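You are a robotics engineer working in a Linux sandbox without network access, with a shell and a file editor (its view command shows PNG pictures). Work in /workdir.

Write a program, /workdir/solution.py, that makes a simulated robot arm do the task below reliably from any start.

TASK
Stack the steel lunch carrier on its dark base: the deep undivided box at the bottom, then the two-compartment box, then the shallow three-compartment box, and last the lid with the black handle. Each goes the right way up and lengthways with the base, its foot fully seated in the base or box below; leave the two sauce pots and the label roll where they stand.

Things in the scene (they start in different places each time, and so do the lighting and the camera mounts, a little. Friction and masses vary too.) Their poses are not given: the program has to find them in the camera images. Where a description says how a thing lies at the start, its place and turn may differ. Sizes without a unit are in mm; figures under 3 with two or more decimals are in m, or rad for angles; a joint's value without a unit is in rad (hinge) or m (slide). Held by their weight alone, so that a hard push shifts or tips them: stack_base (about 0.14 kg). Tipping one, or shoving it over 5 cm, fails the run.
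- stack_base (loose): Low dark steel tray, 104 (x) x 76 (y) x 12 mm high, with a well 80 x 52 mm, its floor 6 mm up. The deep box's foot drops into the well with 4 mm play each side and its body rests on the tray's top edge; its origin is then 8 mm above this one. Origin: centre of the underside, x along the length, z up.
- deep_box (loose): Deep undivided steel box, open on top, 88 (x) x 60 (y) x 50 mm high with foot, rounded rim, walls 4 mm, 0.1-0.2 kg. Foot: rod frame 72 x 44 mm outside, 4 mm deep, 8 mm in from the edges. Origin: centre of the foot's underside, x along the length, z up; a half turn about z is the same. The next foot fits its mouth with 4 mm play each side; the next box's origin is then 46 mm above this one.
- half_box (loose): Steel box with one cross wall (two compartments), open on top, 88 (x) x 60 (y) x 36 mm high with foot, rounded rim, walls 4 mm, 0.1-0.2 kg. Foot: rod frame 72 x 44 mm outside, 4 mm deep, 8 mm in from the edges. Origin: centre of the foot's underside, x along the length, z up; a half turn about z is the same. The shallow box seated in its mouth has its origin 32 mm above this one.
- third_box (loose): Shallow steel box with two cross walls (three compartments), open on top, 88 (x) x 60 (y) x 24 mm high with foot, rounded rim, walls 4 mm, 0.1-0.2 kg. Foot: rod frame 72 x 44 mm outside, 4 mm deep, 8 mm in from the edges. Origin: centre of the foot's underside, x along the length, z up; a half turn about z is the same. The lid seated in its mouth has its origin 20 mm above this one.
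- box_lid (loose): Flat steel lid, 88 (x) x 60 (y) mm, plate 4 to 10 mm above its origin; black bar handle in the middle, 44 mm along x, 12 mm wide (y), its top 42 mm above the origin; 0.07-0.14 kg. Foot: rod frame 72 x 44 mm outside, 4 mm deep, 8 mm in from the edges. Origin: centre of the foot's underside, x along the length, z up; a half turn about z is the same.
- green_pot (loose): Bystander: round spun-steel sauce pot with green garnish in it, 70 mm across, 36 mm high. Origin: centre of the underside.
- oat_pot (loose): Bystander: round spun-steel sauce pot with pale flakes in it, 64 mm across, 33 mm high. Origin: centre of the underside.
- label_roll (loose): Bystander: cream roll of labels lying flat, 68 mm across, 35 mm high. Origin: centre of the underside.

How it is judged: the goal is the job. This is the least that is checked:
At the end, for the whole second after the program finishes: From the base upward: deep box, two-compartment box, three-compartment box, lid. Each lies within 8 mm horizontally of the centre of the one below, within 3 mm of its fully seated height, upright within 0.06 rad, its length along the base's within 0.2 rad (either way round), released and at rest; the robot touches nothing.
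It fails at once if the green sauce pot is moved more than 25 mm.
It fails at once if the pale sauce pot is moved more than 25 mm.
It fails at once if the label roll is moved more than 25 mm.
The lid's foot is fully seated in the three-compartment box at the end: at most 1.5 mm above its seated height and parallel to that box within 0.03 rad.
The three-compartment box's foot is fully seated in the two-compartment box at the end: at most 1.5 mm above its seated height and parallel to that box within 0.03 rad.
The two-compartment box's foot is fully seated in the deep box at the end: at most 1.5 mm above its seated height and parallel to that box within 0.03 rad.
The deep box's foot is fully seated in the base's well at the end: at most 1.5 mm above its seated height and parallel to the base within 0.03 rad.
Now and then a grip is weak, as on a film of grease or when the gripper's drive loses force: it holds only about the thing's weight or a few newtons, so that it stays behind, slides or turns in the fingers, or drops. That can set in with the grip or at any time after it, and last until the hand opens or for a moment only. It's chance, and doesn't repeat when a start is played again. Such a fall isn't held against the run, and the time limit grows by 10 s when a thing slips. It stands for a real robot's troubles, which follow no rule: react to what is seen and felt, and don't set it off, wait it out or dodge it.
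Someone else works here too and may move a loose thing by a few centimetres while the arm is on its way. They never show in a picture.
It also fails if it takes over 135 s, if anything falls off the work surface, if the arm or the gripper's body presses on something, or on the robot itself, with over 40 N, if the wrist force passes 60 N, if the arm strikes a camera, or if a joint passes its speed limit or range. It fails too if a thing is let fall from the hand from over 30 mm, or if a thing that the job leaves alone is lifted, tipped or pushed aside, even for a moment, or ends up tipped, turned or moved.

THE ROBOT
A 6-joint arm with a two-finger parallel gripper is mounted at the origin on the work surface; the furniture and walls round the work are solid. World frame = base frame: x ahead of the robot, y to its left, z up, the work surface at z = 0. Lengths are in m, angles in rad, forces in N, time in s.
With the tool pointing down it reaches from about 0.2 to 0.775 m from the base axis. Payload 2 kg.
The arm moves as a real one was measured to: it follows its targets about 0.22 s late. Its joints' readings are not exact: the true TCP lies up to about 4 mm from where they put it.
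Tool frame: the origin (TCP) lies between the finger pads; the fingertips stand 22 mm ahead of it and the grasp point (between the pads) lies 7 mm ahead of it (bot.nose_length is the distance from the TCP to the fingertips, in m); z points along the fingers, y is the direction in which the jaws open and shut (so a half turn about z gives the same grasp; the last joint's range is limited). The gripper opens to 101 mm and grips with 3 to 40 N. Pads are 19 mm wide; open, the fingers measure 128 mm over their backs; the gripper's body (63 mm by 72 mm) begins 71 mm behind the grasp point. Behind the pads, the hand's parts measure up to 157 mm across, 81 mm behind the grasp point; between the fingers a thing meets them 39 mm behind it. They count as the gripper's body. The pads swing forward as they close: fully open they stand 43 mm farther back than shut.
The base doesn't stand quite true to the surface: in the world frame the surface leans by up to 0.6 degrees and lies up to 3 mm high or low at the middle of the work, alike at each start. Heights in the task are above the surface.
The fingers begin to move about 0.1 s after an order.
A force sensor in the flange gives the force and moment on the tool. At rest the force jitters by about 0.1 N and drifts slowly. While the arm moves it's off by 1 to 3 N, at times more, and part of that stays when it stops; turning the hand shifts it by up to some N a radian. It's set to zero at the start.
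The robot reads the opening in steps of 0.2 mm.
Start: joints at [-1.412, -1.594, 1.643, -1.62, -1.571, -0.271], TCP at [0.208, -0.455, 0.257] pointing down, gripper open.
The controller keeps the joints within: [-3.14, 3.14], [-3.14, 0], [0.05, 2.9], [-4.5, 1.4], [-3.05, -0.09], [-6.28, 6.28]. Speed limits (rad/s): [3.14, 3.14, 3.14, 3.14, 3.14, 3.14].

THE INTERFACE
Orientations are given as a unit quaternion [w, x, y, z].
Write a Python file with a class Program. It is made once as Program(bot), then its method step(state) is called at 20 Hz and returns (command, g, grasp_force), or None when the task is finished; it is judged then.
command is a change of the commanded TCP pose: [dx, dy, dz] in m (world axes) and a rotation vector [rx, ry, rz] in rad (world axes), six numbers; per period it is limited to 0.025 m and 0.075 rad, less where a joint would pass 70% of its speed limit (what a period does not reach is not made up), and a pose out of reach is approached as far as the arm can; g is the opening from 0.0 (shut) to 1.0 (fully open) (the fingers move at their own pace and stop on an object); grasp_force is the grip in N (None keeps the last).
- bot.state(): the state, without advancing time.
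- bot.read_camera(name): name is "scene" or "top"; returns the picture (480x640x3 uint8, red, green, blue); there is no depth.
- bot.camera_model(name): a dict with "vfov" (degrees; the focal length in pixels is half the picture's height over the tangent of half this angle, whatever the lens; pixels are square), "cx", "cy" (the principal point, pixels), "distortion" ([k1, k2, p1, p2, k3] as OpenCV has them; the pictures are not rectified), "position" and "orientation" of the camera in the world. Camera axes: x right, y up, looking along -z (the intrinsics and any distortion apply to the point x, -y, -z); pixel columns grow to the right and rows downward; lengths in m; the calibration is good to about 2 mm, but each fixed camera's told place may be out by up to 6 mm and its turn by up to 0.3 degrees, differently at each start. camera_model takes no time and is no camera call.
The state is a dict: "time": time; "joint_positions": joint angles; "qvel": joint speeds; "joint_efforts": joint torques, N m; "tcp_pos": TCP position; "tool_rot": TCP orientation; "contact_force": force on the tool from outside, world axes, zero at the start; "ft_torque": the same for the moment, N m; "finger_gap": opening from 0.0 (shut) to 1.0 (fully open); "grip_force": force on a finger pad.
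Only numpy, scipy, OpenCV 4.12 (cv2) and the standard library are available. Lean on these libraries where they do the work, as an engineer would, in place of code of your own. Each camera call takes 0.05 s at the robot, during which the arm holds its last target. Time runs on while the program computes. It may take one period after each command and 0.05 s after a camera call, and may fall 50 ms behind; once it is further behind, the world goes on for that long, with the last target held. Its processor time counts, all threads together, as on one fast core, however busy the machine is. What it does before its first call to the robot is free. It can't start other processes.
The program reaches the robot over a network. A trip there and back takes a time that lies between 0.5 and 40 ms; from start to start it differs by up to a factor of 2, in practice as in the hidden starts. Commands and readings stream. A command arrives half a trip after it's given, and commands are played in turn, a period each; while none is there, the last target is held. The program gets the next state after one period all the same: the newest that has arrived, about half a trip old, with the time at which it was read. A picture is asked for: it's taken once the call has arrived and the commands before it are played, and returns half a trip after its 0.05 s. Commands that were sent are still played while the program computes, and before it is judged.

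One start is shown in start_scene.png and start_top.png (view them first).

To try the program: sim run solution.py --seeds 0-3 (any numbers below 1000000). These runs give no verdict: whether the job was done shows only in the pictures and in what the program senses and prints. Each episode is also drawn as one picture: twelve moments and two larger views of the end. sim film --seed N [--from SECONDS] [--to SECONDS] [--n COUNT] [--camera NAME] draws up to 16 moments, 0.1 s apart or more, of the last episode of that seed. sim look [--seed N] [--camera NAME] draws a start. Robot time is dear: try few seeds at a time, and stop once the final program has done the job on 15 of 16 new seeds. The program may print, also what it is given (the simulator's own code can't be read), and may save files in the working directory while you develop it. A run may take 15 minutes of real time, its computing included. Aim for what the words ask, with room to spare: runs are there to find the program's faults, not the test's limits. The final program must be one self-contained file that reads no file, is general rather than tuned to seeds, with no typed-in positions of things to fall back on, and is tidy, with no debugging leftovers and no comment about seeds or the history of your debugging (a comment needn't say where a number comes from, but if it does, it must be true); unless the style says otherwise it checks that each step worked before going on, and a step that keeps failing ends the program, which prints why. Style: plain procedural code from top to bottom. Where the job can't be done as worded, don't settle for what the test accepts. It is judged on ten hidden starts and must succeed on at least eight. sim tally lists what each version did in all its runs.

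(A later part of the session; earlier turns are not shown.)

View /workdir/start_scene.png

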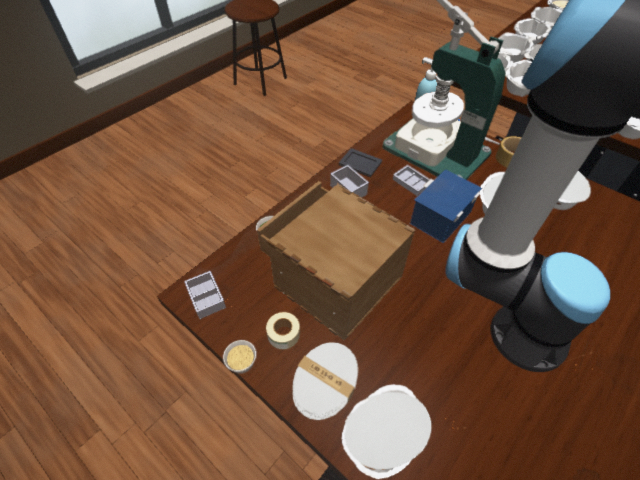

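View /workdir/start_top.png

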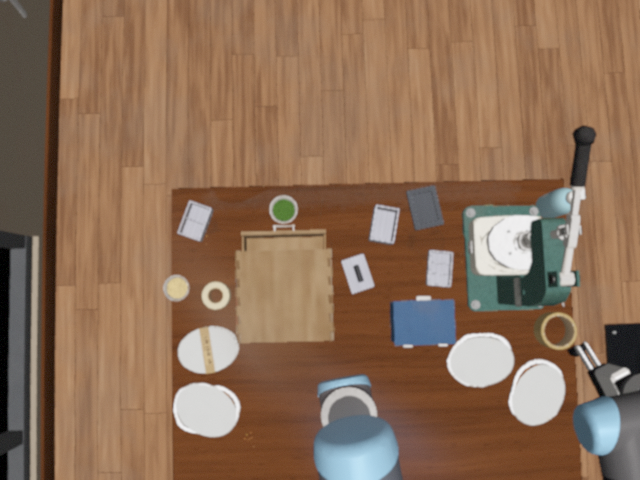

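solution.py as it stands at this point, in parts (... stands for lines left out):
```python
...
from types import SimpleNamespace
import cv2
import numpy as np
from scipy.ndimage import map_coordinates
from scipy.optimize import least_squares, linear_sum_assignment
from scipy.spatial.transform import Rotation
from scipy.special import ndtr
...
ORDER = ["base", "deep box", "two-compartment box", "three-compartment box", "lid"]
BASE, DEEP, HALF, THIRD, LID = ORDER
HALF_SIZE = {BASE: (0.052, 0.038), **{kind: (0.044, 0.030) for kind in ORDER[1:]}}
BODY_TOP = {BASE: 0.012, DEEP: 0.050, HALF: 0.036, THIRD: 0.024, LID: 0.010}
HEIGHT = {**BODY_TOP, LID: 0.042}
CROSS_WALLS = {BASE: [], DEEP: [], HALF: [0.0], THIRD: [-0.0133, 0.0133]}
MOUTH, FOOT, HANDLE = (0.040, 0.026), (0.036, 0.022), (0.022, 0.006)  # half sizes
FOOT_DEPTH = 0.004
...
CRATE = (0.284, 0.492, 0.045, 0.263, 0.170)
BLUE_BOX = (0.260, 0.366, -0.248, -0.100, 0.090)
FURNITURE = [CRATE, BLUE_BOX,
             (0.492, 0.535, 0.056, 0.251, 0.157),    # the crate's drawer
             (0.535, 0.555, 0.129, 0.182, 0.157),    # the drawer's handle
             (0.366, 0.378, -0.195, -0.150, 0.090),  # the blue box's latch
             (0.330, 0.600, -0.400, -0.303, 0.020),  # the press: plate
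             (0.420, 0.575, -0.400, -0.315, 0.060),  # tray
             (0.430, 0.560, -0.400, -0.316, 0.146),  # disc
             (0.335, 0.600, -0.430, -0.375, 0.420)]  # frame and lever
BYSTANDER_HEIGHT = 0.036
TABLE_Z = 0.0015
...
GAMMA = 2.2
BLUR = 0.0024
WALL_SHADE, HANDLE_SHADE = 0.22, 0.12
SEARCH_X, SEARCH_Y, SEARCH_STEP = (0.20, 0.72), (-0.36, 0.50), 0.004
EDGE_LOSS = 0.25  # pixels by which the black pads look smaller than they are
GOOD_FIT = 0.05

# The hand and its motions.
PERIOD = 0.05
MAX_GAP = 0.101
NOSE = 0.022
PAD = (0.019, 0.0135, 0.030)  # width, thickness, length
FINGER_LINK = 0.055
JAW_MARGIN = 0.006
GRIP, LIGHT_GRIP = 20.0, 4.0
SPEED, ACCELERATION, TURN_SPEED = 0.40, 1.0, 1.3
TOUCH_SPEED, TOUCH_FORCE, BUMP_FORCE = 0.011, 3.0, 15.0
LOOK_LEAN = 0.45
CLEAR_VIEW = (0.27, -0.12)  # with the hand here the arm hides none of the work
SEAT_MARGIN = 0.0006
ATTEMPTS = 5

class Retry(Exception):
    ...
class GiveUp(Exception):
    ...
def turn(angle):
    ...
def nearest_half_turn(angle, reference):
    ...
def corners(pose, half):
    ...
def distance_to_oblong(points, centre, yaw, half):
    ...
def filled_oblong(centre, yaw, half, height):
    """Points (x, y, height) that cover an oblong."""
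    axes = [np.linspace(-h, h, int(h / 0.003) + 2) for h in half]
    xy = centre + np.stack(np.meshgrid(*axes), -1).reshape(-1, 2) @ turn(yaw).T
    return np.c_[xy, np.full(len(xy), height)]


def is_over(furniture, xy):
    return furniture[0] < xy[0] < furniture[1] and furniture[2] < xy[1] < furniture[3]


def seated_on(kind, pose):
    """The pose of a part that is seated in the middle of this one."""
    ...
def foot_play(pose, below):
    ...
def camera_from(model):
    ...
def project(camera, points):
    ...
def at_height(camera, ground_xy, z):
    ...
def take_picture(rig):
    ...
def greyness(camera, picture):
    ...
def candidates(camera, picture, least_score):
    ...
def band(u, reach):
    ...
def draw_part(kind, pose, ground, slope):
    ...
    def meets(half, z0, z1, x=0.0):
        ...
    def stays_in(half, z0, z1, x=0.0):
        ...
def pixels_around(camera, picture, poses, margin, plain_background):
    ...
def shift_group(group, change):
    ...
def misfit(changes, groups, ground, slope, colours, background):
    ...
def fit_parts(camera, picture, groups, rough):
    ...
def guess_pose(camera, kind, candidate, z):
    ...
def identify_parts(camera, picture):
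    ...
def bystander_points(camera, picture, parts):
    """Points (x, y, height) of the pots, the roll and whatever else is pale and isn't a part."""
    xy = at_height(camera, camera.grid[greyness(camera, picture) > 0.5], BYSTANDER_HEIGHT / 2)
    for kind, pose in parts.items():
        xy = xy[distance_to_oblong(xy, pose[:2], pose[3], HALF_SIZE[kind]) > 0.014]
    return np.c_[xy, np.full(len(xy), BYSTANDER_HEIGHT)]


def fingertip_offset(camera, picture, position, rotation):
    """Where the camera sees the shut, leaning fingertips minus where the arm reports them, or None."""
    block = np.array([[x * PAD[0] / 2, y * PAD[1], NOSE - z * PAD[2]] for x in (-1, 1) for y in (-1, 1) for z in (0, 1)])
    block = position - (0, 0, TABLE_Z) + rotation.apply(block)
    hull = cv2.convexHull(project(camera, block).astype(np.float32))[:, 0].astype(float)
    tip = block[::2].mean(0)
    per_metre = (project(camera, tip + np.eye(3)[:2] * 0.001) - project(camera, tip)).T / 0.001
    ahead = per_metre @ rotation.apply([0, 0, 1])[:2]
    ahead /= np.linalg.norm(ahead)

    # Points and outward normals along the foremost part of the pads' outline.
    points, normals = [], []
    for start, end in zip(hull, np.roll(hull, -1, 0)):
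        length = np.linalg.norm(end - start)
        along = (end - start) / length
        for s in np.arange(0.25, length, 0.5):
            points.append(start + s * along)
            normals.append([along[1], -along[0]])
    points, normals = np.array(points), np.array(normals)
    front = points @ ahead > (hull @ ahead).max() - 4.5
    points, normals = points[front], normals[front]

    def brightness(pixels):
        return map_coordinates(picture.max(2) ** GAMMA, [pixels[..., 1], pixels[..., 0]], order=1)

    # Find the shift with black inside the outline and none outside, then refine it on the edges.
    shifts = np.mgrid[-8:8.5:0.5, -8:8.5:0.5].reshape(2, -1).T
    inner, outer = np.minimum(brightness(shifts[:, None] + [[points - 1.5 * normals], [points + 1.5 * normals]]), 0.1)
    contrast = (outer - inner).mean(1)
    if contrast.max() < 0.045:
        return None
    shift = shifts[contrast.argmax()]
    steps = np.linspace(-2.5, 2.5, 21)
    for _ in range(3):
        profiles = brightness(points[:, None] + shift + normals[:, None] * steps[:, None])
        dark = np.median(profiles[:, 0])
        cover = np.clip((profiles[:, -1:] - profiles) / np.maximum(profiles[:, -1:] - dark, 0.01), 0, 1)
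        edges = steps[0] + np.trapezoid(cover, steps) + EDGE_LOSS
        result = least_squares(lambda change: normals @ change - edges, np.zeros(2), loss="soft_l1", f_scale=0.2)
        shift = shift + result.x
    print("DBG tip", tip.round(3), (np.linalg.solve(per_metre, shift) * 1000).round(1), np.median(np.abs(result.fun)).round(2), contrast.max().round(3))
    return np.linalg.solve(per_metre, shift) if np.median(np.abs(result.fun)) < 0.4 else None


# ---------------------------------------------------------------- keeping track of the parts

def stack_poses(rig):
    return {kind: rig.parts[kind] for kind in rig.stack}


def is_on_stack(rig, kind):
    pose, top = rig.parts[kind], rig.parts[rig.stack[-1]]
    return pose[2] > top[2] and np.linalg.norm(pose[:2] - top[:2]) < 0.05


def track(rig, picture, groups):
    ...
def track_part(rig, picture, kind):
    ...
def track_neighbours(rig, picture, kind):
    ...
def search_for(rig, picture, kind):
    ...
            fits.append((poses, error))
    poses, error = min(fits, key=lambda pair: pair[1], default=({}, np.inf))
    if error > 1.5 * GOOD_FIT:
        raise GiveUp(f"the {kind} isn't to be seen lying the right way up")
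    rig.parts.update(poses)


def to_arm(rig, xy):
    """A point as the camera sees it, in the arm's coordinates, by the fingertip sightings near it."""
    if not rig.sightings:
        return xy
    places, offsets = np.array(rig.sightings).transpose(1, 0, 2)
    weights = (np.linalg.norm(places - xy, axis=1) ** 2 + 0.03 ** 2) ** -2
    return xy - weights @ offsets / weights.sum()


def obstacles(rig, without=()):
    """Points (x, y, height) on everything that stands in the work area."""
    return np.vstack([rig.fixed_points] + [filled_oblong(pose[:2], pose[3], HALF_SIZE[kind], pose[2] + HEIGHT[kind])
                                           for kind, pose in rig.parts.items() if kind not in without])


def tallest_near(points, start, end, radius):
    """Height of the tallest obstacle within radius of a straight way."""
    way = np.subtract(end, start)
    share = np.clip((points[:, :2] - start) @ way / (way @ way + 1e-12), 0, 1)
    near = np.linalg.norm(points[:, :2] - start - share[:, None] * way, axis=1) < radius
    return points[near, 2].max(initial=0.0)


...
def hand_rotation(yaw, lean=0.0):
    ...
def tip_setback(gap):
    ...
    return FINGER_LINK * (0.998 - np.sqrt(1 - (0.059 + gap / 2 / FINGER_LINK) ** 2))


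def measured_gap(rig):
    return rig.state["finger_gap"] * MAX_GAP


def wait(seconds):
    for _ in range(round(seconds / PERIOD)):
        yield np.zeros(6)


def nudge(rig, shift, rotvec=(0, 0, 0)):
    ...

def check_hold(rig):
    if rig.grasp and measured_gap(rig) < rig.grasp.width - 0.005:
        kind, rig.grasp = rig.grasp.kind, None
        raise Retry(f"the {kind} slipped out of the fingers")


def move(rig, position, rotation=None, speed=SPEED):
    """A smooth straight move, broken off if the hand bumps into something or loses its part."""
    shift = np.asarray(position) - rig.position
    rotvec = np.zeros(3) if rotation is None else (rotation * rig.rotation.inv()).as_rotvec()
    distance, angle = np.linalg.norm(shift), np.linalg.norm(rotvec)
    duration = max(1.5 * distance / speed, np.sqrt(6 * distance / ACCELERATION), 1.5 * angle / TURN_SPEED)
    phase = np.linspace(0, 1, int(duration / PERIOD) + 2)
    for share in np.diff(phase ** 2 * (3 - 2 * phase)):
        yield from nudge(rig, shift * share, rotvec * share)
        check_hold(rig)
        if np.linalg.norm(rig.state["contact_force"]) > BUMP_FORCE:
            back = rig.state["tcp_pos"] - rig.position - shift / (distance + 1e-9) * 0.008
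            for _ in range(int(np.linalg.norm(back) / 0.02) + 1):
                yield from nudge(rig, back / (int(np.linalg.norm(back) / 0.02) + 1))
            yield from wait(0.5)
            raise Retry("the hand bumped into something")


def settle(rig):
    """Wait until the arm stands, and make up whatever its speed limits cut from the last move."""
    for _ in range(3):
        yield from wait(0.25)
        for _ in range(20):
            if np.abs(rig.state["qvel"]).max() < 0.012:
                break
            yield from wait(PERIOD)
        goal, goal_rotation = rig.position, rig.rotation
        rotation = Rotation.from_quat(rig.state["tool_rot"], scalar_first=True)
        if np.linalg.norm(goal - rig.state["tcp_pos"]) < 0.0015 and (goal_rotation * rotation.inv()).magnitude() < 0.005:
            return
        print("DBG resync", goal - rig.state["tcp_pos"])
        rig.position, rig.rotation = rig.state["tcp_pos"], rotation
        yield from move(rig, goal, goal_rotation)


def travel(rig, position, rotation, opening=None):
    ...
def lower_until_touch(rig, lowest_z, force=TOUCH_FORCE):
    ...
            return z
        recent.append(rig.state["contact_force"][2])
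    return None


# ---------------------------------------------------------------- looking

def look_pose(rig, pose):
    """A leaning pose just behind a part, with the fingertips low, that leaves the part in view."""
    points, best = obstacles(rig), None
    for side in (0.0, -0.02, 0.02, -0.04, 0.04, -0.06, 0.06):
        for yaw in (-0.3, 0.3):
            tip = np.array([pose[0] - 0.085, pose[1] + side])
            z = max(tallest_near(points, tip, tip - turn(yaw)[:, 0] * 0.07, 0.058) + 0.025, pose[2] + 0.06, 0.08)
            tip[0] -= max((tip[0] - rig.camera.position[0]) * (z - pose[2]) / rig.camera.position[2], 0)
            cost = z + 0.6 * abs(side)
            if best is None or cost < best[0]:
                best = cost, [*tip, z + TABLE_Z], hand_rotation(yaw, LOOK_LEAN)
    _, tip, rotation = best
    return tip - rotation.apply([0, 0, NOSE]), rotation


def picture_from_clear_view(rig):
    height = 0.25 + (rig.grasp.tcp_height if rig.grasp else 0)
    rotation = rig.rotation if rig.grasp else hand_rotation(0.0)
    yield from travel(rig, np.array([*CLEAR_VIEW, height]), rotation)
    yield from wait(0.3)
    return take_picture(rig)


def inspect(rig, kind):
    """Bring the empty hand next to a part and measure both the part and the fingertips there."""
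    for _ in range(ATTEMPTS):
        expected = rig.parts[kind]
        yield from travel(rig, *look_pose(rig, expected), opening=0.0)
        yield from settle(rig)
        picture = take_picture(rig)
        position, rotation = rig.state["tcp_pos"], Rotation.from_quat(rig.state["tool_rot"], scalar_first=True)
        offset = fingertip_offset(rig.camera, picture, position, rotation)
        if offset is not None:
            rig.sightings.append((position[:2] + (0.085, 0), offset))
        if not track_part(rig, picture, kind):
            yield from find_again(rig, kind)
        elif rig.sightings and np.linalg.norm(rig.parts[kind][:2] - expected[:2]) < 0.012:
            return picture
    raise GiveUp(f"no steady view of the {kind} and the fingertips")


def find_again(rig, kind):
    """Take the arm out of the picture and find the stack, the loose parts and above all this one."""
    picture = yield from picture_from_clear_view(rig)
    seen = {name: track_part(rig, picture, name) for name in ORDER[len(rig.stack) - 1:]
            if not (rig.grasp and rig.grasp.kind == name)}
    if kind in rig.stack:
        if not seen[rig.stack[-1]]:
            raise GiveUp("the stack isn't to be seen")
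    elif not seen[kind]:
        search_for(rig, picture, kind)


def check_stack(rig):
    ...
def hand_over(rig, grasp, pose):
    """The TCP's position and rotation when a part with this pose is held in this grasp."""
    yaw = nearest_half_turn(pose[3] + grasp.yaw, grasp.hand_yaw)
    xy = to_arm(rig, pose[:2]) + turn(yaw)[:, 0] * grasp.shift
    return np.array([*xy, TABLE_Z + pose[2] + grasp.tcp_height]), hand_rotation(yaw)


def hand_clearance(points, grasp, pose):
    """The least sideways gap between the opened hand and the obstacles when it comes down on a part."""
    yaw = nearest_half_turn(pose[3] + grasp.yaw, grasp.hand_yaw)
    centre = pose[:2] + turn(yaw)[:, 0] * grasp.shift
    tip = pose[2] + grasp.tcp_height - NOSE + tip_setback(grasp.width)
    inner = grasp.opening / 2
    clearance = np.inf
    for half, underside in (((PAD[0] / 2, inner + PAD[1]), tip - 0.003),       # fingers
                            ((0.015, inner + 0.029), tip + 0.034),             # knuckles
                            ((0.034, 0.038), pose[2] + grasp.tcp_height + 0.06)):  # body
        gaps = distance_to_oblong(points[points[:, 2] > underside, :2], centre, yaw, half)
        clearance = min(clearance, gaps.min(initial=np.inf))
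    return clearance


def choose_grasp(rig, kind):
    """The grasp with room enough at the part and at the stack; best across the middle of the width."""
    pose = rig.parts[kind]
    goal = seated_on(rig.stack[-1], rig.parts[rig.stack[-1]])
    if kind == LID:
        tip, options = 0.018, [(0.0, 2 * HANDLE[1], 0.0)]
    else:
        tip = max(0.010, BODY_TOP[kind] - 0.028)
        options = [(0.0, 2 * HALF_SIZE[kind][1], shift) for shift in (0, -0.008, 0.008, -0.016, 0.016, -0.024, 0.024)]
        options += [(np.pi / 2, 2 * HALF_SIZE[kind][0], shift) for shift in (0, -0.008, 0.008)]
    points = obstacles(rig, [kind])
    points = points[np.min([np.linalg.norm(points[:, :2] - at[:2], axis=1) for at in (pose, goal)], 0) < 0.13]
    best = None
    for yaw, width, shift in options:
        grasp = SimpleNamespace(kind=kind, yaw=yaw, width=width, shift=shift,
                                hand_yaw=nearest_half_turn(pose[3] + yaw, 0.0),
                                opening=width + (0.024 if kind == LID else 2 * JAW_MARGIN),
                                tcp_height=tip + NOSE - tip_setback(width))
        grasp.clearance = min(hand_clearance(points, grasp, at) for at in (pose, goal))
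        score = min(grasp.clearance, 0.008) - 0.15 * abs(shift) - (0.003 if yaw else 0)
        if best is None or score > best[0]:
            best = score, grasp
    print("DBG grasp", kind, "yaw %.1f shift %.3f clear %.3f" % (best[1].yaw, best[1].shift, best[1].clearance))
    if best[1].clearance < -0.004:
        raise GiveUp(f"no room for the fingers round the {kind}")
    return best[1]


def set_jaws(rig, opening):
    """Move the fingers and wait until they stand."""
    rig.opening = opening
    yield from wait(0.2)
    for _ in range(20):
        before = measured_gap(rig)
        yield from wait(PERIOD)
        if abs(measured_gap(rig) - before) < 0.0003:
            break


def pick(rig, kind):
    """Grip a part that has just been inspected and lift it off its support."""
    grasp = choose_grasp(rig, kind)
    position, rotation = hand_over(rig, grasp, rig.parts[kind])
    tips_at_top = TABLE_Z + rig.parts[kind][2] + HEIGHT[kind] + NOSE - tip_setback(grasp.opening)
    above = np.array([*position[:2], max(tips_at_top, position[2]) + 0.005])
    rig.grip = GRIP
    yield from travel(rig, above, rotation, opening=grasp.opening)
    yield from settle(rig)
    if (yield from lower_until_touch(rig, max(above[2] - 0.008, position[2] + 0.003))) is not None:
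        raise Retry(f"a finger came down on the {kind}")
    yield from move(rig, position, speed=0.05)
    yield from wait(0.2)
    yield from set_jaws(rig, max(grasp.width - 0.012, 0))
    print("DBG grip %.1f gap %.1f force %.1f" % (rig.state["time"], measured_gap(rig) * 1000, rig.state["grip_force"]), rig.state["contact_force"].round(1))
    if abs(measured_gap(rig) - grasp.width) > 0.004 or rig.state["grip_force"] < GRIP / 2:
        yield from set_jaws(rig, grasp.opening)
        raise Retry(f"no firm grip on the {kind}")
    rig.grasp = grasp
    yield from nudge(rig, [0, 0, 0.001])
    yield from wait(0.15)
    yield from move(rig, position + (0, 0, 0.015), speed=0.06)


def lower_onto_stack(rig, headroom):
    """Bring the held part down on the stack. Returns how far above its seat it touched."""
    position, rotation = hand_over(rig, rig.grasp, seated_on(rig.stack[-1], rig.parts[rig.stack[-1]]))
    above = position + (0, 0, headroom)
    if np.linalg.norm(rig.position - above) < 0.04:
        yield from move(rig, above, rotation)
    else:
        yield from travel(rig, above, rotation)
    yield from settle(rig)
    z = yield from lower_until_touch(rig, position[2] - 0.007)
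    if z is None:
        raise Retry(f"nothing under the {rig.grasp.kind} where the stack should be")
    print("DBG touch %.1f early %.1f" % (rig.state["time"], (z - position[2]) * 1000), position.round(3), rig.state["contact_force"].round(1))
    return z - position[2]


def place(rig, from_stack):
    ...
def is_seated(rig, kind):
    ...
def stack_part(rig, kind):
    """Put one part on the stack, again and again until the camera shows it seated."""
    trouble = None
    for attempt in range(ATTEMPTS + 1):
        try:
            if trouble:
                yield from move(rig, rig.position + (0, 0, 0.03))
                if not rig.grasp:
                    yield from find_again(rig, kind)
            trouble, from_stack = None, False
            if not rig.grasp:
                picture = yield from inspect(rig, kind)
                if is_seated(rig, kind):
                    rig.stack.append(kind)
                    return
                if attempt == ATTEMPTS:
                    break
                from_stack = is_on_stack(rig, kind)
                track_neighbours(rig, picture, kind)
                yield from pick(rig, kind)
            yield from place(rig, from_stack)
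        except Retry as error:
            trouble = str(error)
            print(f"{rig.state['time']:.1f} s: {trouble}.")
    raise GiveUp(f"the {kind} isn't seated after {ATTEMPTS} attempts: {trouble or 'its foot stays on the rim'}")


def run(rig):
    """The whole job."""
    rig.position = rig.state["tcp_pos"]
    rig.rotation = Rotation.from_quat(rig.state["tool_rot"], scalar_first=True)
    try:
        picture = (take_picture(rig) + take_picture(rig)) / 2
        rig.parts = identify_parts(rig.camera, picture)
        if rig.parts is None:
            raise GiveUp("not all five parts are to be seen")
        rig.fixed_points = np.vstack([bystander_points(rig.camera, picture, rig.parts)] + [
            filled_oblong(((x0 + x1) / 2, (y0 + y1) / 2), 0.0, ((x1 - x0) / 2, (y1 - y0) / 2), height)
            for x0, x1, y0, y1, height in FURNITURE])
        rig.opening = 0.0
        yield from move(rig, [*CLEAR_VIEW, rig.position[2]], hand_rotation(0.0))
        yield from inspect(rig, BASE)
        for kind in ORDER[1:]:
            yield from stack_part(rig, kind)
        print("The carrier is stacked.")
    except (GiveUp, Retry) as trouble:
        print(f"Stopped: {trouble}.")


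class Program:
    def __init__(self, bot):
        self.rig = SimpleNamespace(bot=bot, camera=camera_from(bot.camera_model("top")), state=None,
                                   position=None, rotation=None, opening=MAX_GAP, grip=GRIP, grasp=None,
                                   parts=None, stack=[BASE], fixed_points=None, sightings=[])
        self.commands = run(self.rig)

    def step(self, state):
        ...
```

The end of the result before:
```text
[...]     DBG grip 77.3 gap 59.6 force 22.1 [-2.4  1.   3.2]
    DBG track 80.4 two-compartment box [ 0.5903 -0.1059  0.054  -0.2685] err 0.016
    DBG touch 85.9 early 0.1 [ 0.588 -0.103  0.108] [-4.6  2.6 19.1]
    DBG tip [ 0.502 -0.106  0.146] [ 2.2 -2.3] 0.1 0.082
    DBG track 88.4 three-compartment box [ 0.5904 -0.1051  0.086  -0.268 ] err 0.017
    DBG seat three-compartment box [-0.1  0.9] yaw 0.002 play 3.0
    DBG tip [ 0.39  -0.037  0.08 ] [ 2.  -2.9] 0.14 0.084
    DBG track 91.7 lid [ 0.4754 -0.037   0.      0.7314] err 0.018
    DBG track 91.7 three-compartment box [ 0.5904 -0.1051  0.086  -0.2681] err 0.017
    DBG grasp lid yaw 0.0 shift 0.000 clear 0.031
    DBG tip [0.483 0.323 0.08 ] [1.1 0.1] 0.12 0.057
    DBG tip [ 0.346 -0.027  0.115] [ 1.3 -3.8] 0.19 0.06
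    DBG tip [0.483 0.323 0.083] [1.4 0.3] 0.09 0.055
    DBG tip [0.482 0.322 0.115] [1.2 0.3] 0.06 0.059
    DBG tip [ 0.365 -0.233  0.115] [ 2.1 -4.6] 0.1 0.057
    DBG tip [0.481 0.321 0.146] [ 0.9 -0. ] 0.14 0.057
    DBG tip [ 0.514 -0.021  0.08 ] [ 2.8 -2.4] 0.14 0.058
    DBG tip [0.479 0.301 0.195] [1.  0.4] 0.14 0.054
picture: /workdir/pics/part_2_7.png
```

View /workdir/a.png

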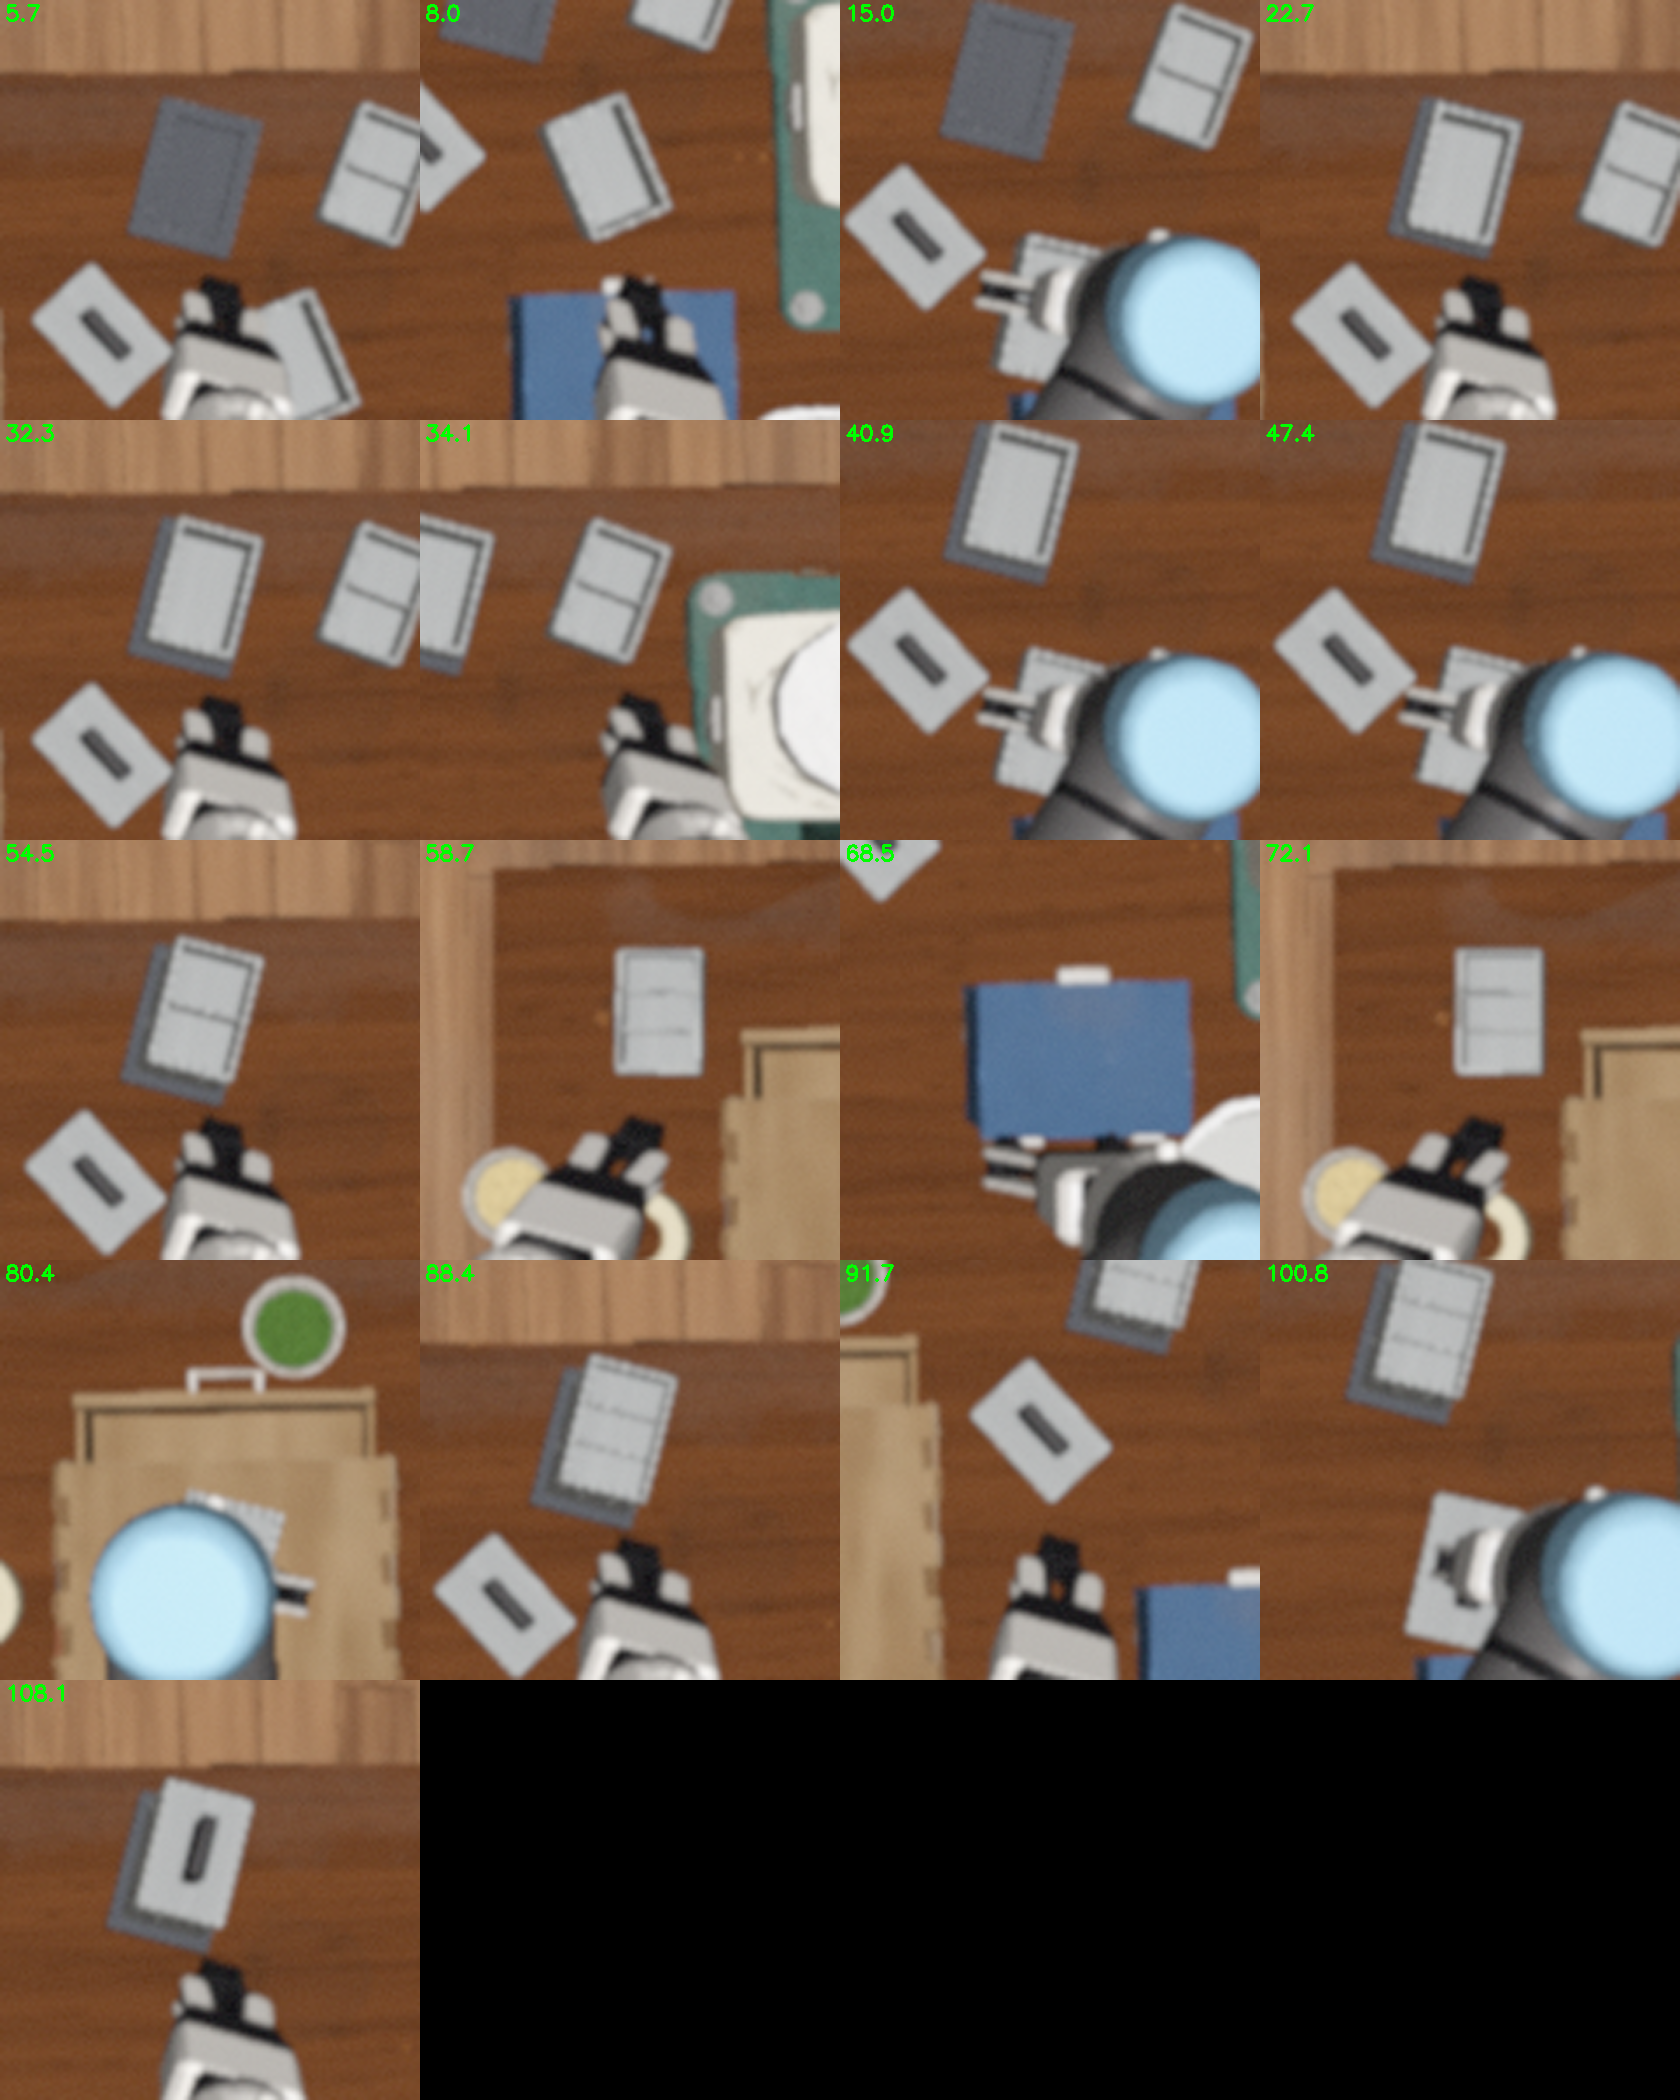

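```bash
cd /workdir; python3 - <<'E'
s=open('solution.py').read()
def rep(a,b,n=1):
    global s
    assert s.count(a)==n,(a,s.count(a)); s=s.replace(a,b)
def cut(a,b,new):
    global s
    i=s.index(a); j=s.index(b,i); s=s[:i]+new+s[j:]
rep("contrast.max() < 0.045","contrast.max() < 0.025")
rep("np.abs(result.fun)) < 0.4","np.abs(result.fun)) < 0.22")
cut("def to_arm","def tallest_near",'''def to_arm(rig, xy):
    """Points as the camera sees them, in the arm's coordinates, by the fingertip sightings near them."""
    if not rig.sightings:
        return xy
    places, offsets = np.array(rig.sightings).transpose(1, 0, 2)
    weights = (np.linalg.norm(xy[..., None, :] - places, axis=-1) ** 2 + 0.06 ** 2) ** -2
    return xy - weights @ offsets / weights.sum(-1, keepdims=True)


def obstacles(rig, without=()):
    """Points (x, y, height) on everything that stands in the work area, in the arm's coordinates."""
    seen = np.vstack([rig.bystanders] + [filled_oblong(pose[:2], pose[3], HALF_SIZE[kind], pose[2] + HEIGHT[kind])
                                         for kind, pose in rig.parts.items() if kind not in without])
    return np.vstack([rig.furniture, np.c_[to_arm(rig, seen[:, :2]), seen[:, 2]]])


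''')
rep('''def fingertip_offset(''','''def busyness(picture):
    """For each pixel, the strongest edge near it: low where the background is plain."""
    smooth = cv2.GaussianBlur(picture.max(2), (0, 0), 1.0)
    edges = cv2.morphologyEx(smooth, cv2.MORPH_GRADIENT, np.ones((3, 3)))
    return cv2.dilate(edges, cv2.getStructuringElement(cv2.MORPH_ELLIPSE, (17, 17)))


def fingertip_offset(''')
cut("def look_pose","def picture_from_clear_view",'''def look_pose(rig, pose, spoilt):
    """A leaning pose behind a part: fingertips low, over a plain background and away from spoilt places."""
    points, best = obstacles(rig), None
    points = points[np.linalg.norm(points[:, :2] - pose[:2], axis=1) < 0.25]
    for back in (0.088, 0.108):
        for side in np.linspace(-0.06, 0.06, 7):
            for yaw in (-0.3, 0.3):
                tip = pose[:2] + (-back, side)
                z = max(tallest_near(points, tip, tip - turn(yaw)[:, 0] * 0.07, 0.058) + 0.025, pose[2] + 0.06, 0.08)
                tip[0] = min(tip[0], at_height(rig.camera, tip, z)[0])
                column, row = project(rig.camera, [*tip, z]).astype(int)
                cost = z + 0.5 * (abs(side) + back) + min(0.4 * rig.busyness[row, column], 0.05)
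                cost += 0.1 * sum(np.linalg.norm(tip - place) < 0.025 for place in spoilt)
                if best is None or cost < best[0]:
                    best = cost, np.array([*tip, z + TABLE_Z]), hand_rotation(yaw, LOOK_LEAN)
    return best[1:]


''')
cut("def inspect","def find_again",'''def inspect(rig, kind):
    """Bring the empty hand next to a part and measure both the part and the fingertips there."""
    spoilt = []
    for _ in range(ATTEMPTS + 1):
        expected = rig.parts[kind]
        tip, rotation = look_pose(rig, expected, spoilt)
        yield from travel(rig, tip - rotation.apply([0, 0, NOSE]), rotation, opening=0.0)
        yield from settle(rig)
        picture = take_picture(rig)
        offset = fingertip_offset(rig.camera, picture, rig.state["tcp_pos"], measured_rotation(rig))
        if offset is None:
            spoilt.append(tip[:2])
        else:
            rig.sightings.append((tip[:2] + (0.09, 0), offset))
        if not track_part(rig, picture, kind):
            yield from find_again(rig, kind)
            continue
        calibrated = any(np.linalg.norm(place - expected[:2]) < 0.08 + 0.1 * max(len(spoilt) - 1, 0)
                         for place, _ in rig.sightings)
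        if calibrated and np.linalg.norm(rig.parts[kind][:2] - expected[:2]) < 0.015:
            return picture
    raise GiveUp(f"no steady view of the {kind} and the fingertips")


''')
rep('''def wait(seconds)''','''def measured_rotation(rig):
    return Rotation.from_quat(rig.state["tool_rot"], scalar_first=True)


def wait(seconds)''')
rep('''rotation = Rotation.from_quat(rig.state["tool_rot"], scalar_first=True)
        if np''','''rotation = measured_rotation(rig)
        if np''')
rep('''    rig.position = rig.state["tcp_pos"]
    rig.rotation = Rotation.from_quat(rig.state["tool_rot"], scalar_first=True)
''','''    rig.position, rig.rotation = rig.state["tcp_pos"], measured_rotation(rig)
''')
cut("def move(","def settle",'''def move(rig, position, rotation=None, speed=SPEED):
    """A smooth straight move, broken off if the hand bumps into something or loses its part."""
    shift = np.asarray(position) - rig.position
    rotvec = np.zeros(3) if rotation is None else (rotation * rig.rotation.inv()).as_rotvec()
    distance, angle = np.linalg.norm(shift), np.linalg.norm(rotvec)
    duration = max(1.5 * distance / speed, np.sqrt(6 * distance / ACCELERATION), 1.5 * angle / TURN_SPEED)
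    phase = np.linspace(0, 1, int(duration / PERIOD) + 2)
    fastest_joint = 0.0
    for share in np.diff(phase ** 2 * (3 - 2 * phase)):
        yield from nudge(rig, shift * share, rotvec * share)
        fastest_joint = max(fastest_joint, np.abs(rig.state["qvel"]).max())
        check_hold(rig)
        if np.linalg.norm(rig.state["contact_force"]) > BUMP_FORCE:
            back = rig.state["tcp_pos"] - rig.position - shift / (distance + 1e-9) * 0.008
            steps = int(np.linalg.norm(back) / 0.015) + 1
            for _ in range(steps):
                yield from nudge(rig, back / steps)
            yield from wait(0.5)
            raise Retry("the hand bumped into something")
    if fastest_joint > NEAR_JOINT_SPEED_LIMIT:
        yield from settle(rig)


''')
rep("SPEED, ACCELERATION, TURN_SPEED = 0.40, 1.0, 1.3","SPEED, ACCELERATION, TURN_SPEED = 0.42, 1.2, 1.3\nNEAR_JOINT_SPEED_LIMIT = 1.8")
cut("def hand_clearance","def set_jaws",'''def hand_clearance(rig, points, grasp, pose):
    """The least sideways gap between the opened hand and the obstacles when it comes down on a part."""
    position, rotation = hand_over(rig, grasp, pose)
    yaw = rotation.as_euler("ZYX")[0]
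    points = points[np.linalg.norm(points[:, :2] - position[:2], axis=1) < 0.11]
    tip = position[2] - NOSE + tip_setback(grasp.width)
    clearance = np.inf
    for half, underside in (((PAD[0] / 2, grasp.opening / 2 + PAD[1]), tip - 0.004),  # fingers
                            ((0.015, grasp.opening / 2 + 0.029), tip + 0.033),        # knuckles
                            ((0.034, 0.038), position[2] + 0.06)):                    # body
        gaps = distance_to_oblong(points[points[:, 2] > underside, :2], position[:2], yaw, half)
        clearance = min(clearance, gaps.min(initial=np.inf))
    return clearance


def choose_grasp(rig, kind):
    """The grasp with room enough at the part and at the stack; best across the middle of the width."""
    pose = rig.parts[kind]
    if kind == LID:
        tip, margins, options = 0.018, [0.012], [(0.0, 2 * HANDLE[1], 0.0)]
    else:
        tip, margins = max(0.010, BODY_TOP[kind] - 0.028), [0.006, 0.004]
        options = [(0.0, 2 * HALF_SIZE[kind][1], shift) for shift in np.linspace(-0.024, 0.024, 7)]
        options += [(np.pi / 2, 2 * HALF_SIZE[kind][0], shift) for shift in (-0.008, 0.0, 0.008)]
    points, best = obstacles(rig, [kind]), None
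    for yaw, width, shift in options:
        for margin in margins:
            grasp = SimpleNamespace(kind=kind, yaw=yaw, width=width, shift=shift, opening=width + 2 * margin,
                                    hand_yaw=nearest_half_turn(pose[3] + yaw, 0.0),
                                    tcp_height=tip + NOSE - tip_setback(width))
            grasp.clearance = min(hand_clearance(rig, points, grasp, at) for at in (pose, next_seat(rig)))
            score = min(grasp.clearance, 0.008) + 0.7 * margin - 0.15 * abs(shift) - (0.003 if yaw else 0)
            if best is None or score > best[0]:
                best = score, grasp
    print("DBG grasp", kind, "yaw %.1f shift %.3f clear %.3f open %.3f" % (best[1].yaw, best[1].shift, best[1].clearance, best[1].opening))
    if best[1].clearance < -0.004:
        raise GiveUp(f"no room for the fingers round the {kind}")
    return best[1]


''')
s=s.replace("seated_on(rig.stack[-1], rig.parts[rig.stack[-1]])","next_seat(rig)")
rep('''def is_on_stack(''','''def next_seat(rig):
    return seated_on(rig.stack[-1], rig.parts[rig.stack[-1]])


def is_on_stack(''')
rep("JAW_MARGIN = 0.006\n","")
rep('''    if (yield from lower_until_touch(rig, max(above[2] - 0.008, position[2] + 0.003))) is not None:
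        raise Retry(f"a finger came down on the {kind}")''','''    slow_down_to = position[2] + 0.003
    if grasp.clearance > 0.003:
        slow_down_to = max(slow_down_to, above[2] - 0.008)
    if (yield from lower_until_touch(rig, slow_down_to)) is not None:
        raise Retry(f"a finger came down on something at the {kind}")''')
rep('''                if not rig.grasp:
                    yield from find_again(rig, kind)''','''                if not rig.grasp and np.linalg.norm(rig.position[:2] - rig.parts[kind][:2]) > 0.04:
                    yield from find_again(rig, kind)''')
cut("        rig.fixed_points = np","        rig.opening = 0.0",'''        rig.bystanders = bystander_points(rig.camera, picture, rig.parts)
        rig.busyness = busyness(picture)
''')
rep("fixed_points=None, sightings=[]","sightings=[], busyness=None,\n                                   furniture=furniture_points(), bystanders=None")
rep('''def is_over(''','''def furniture_points():
    return np.vstack([filled_oblong(((x0 + x1) / 2, (y0 + y1) / 2), 0.0, ((x1 - x0) / 2, (y1 - y0) / 2), height)
                      for x0, x1, y0, y1, height in FURNITURE])


def is_over(''')
open('solution.py','w').write(s)
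E
cat solution.py hooks.py > dev.py; sim run dev.py --seeds 8-11 > l2.txt; grep -v 'DBG track.*err 0.0[0-3]\|DBG grip' l2.txt | cut -c1-170
```

```text
seed 8: ran (87.67 s, 2.66 s of it while the program computed)
  peaks (forces smoothed over 0.04 s; joint_speed as a share of its limit): {'wrist_N': 12.5, 'joint_speed': 0.57}; upsets: ['deep_box was moved 16 mm at 9.6 s']
  printed:
    DBG id 407684
    DBG tip [0.476 0.359 0.08 ] [ 2.7 -1.8] 0.1 0.086
    DBG tip [ 0.506 -0.108  0.08 ] [ 3.  -5.9] 0.14 0.081
    DBG tip [ 0.514 -0.096  0.08 ] [ 3.3 -5.8] 0.11 0.082
    DBG grasp deep box yaw 0.0 shift 0.000 clear 0.080 open 0.072
    DBG touch 24.0 early 0.5 [0.565 0.361 0.042] [ 3.2 -0.7 14.4]
    DBG tip [0.476 0.36  0.083] [ 2.8 -1.7] 0.12 0.086
    DBG seat deep box [ 0.5 -1.5] yaw -0.008 play 2.3
    DBG tip [ 0.495 -0.249  0.08 ] [ 1.8 -6.8] 0.18 0.076
    DBG grasp two-compartment box yaw 0.0 shift 0.000 clear 0.024 open 0.072
    DBG touch 45.2 early -0.0 [0.566 0.36  0.076] [ 2.9 -0.2 14.6]
    DBG tip [0.475 0.359 0.115] [ 2.6 -1.9] 0.14 0.085
    DBG seat two-compartment box [-0.1 -0.6] yaw -0.002 play 3.3
    DBG tip [ 0.331 -0.201  0.115] [-0.2 -7.2] 0.14 0.082
    DBG grasp three-compartment box yaw 0.0 shift 0.000 clear 0.026 open 0.072
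    DBG touch 64.7 early -0.8 [0.566 0.36  0.108] [ 3.9 -0.1 11.9]
    DBG tip [0.473 0.358 0.146] [ 2.4 -1.7] 0.09 0.086
    DBG seat three-compartment box [-2. -1.] yaw -0.007 play 1.9
    DBG tip [ 0.379 -0.045  0.115] [ 1.7 -5.5] 0.16 0.085
    DBG grasp lid yaw 0.0 shift 0.000 clear 0.036 open 0.036
    DBG touch 83.4 early -0.7 [0.565 0.358 0.147] [ 3.2  0.2 13.3]
    DBG tip [0.47  0.356 0.173] [ 2.2 -1.4] 0.12 0.086
    DBG seat lid [-0.9 -0.9] yaw -0.004 play 2.9
    The carrier is stacked.
seed 9: ran (84.32 s, 2.83 s of it while the program computed)
  peaks (forces smoothed over 0.04 s; joint_speed as a share of its limit): {'wrist_N': 14.21, 'joint_speed': 0.53}; upsets: ['deep_box was moved 22 mm at 5.1 s']
  printed:
    DBG id 404327
    DBG tip [ 0.508 -0.011  0.08 ] [8.9 0.2] 0.12 0.084
    DBG tip [ 0.407 -0.04   0.08 ] [8.4 0.4] 0.14 0.083
    DBG tip [ 0.388 -0.071  0.115] [ 7.8 -0.2] 0.13 0.082
    DBG grasp deep box yaw 0.0 shift 0.000 clear 0.028 open 0.072
    DBG touch 23.3 early -0.4 [ 0.593 -0.011  0.042] [-3.2  3.  12.6]
    DBG tip [ 0.508 -0.011  0.083] [8.9 0.5] 0.12 0.083
    DBG seat deep box [-1.2  1. ] yaw 0.000 play 2.8
    DBG tip [ 0.38  -0.222  0.115] [ 6.8 -1.2] 0.12 0.082
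    DBG grasp two-compartment box yaw 0.0 shift 0.000 clear 0.027 open 0.072
    DBG touch 42.5 early -0.8 [ 0.593 -0.011  0.076] [-3.8  2.4 15.3]
    DBG tip [ 0.504 -0.011  0.115] [8.7 0.4] 0.14 0.083
    DBG seat two-compartment box [-0.2 -0.1] yaw -0.003 play 3.7
    DBG tip [ 0.51  -0.169  0.08 ] [ 8.6 -0.9] 0.11 0.078
    DBG grasp three-compartment box yaw 0.0 shift 0.000 clear 0.026 open 0.072
    DBG touch 60.9 early -0.1 [ 0.592 -0.011  0.108] [-4.1  2.7 15.2]
    DBG tip [ 0.501 -0.01   0.146] [8.8 0.6] 0.13 0.084
    DBG seat three-compartment box [0.2 0.5] yaw 0.000 play 3.5
    DBG tip [0.5   0.376 0.08 ] [9.3 3.8] 0.11 0.086
    DBG grasp lid yaw 0.0 shift 0.000 clear 0.055 open 0.036
    DBG touch 79.8 early -0.1 [ 0.592 -0.01   0.147] [-4.3  2.7 15.4]
    DBG tip [ 0.499 -0.01   0.173] [8.6 0.7] 0.15 0.083
    DBG seat lid [-0.1  0.3] yaw -0.006 play 3.5
    The carrier is stacked.
seed 10: ran (88.55 s, 3.14 s of it while the program computed)
  peaks (forces smoothed over 0.04 s; joint_speed as a share of its limit): {'wrist_N': 22.57, 'joint_speed': 0.53}
  printed:
    DBG id 421482
    DBG tip [ 0.339 -0.165  0.115] [1.1 0.3] 0.1 0.061
    DBG tip [ 0.482 -0.236  0.115] [1.8 0.2] 0.13 0.067
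    DBG grasp deep box yaw 0.0 shift 0.000 clear 0.009 open 0.072
    DBG touch 18.2 early 1.0 [ 0.446 -0.165  0.042] [-2.6  1.  20.2]
    DBG tip [ 0.34  -0.165  0.115] [1.  0.4] 0.14 0.061
    DBG seat deep box [0.5 0.7] yaw 0.002 play 3.3
    DBG tip [ 0.501 -0.031  0.08 ] [2.6 0.9] 0.15 0.064
    DBG grasp two-compartment box yaw 0.0 shift 0.000 clear 0.045 open 0.072
    30.5 s: the two-compartment box slipped out of the fingers.
    DBG tip [ 0.501 -0.031  0.08 ] [2.6 0.8] 0.15 0.064
    DBG grasp two-compartment box yaw 0.0 shift 0.000 clear 0.045 open 0.072
    DBG touch 46.5 early 1.2 [ 0.447 -0.165  0.076] [-3.7  1.5 25.3]
    DBG tip [ 0.34  -0.184  0.115] [1.  0.1] 0.14 0.06
    DBG seat two-compartment box [1.2 1.3] yaw -0.005 play 2.5
    DBG tip [0.506 0.392 0.08 ] [3.5 3.7] 0.09 0.048
    DBG grasp three-compartment box yaw 0.0 shift 0.000 clear inf open 0.072
    DBG touch 65.8 early 1.4 [ 0.449 -0.164  0.108] [-1.8  0.5 15.9]
    DBG tip [ 0.342 -0.144  0.146] [1.  0.3] 0.11 0.062
    DBG seat three-compartment box [1.1 0.9] yaw -0.000 play 2.9
    DBG tip [ 0.321 -0.029  0.08 ] [2.  0.9] 0.14 0.06
    DBG grasp lid yaw 0.0 shift 0.000 clear 0.025 open 0.036
    DBG touch 84.5 early -0.1 [ 0.45  -0.164  0.147] [-2.9  1.2 20.5]
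    DBG tip [ 0.344 -0.164  0.173] [0.7 0.1] 0.15 0.061
    DBG seat lid [-0.1  0.6] yaw -0.005 play 3.2
    The carrier is stacked.
seed 11: ran (79.8 s, 2.23 s of it while the program computed)
  peaks (forces smoothed over 0.04 s; joint_speed as a share of its limit): {'wrist_N': 20.46, 'joint_speed': 0.45}
  printed:
    DBG id 409517
    DBG tip [ 0.352 -0.04   0.08 ] [-5.  -2.8] 0.17 0.08
    DBG tip [ 0.379 -0.211  0.115] [-5.4 -3.9] 0.08 0.081
    DBG grasp deep box yaw 0.0 shift 0.000 clear 0.017 open 0.072
    DBG touch 18.4 early 0.3 [ 0.445 -0.037  0.042] [-1.2  1.  22.2]
    DBG tip [ 0.352 -0.04   0.083] [-5.1 -2.8] 0.16 0.082
    DBG seat deep box [-0.1  0.9] yaw -0.002 play 3.0
    DBG tip [0.491 0.373 0.08 ] [-4.9  0.2] 0.11 0.086
    DBG grasp two-compartment box yaw 0.0 shift 0.000 clear 0.017 open 0.072
    DBG touch 37.2 early 6.4 [ 0.446 -0.036  0.076] [-2.1  1.6 20.4]
    DBG touch 42.3 early 6.3 [ 0.446 -0.036  0.076] [-2.2  1.3 23.8]
    DBG press None [ 0.5 -0.1  9.5] 4.810990635305643
    DBG tip [ 0.353 -0.039  0.115] [-5.1 -2.8] 0.11 0.083
    DBG seat two-compartment box [1.  1.3] yaw -0.004 play 2.6
    DBG tip [ 0.504 -0.167  0.08 ] [-4.4 -3.1] 0.09 0.079
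    DBG grasp three-compartment box yaw 0.0 shift 0.000 clear 0.016 open 0.072
    DBG touch 59.2 early 1.0 [ 0.447 -0.036  0.108] [-2.1  0.5 20.5]
    DBG tip [ 0.354 -0.039  0.146] [-4.8 -2.5] 0.1 0.082
    DBG seat three-compartment box [0.8 1.4] yaw 0.001 play 2.6
    DBG tip [ 0.505 -0.042  0.135] [-3.7 -2.2] 0.14 0.083
    DBG grasp lid yaw 0.0 shift 0.000 clear 0.031 open 0.036
    DBG touch 75.0 early 0.9 [ 0.448 -0.035  0.147] [-1.6  1.3 17.3]
    DBG tip [ 0.355 -0.038  0.173] [-4.8 -2.5] 0.14 0.081
    DBG seat lid [1.2 0.6] yaw -0.002 play 2.8
    The carrier is stacked.
seed 8 drawn, picture: /workdir/pics/film_38_8.png
seed 9 drawn, picture: /workdir/pics/film_38_9.png
seed 10 drawn, picture: /workdir/pics/film_38_10.png
seed 11 drawn, picture: /workdir/pics/film_38_11.png
4 run
```

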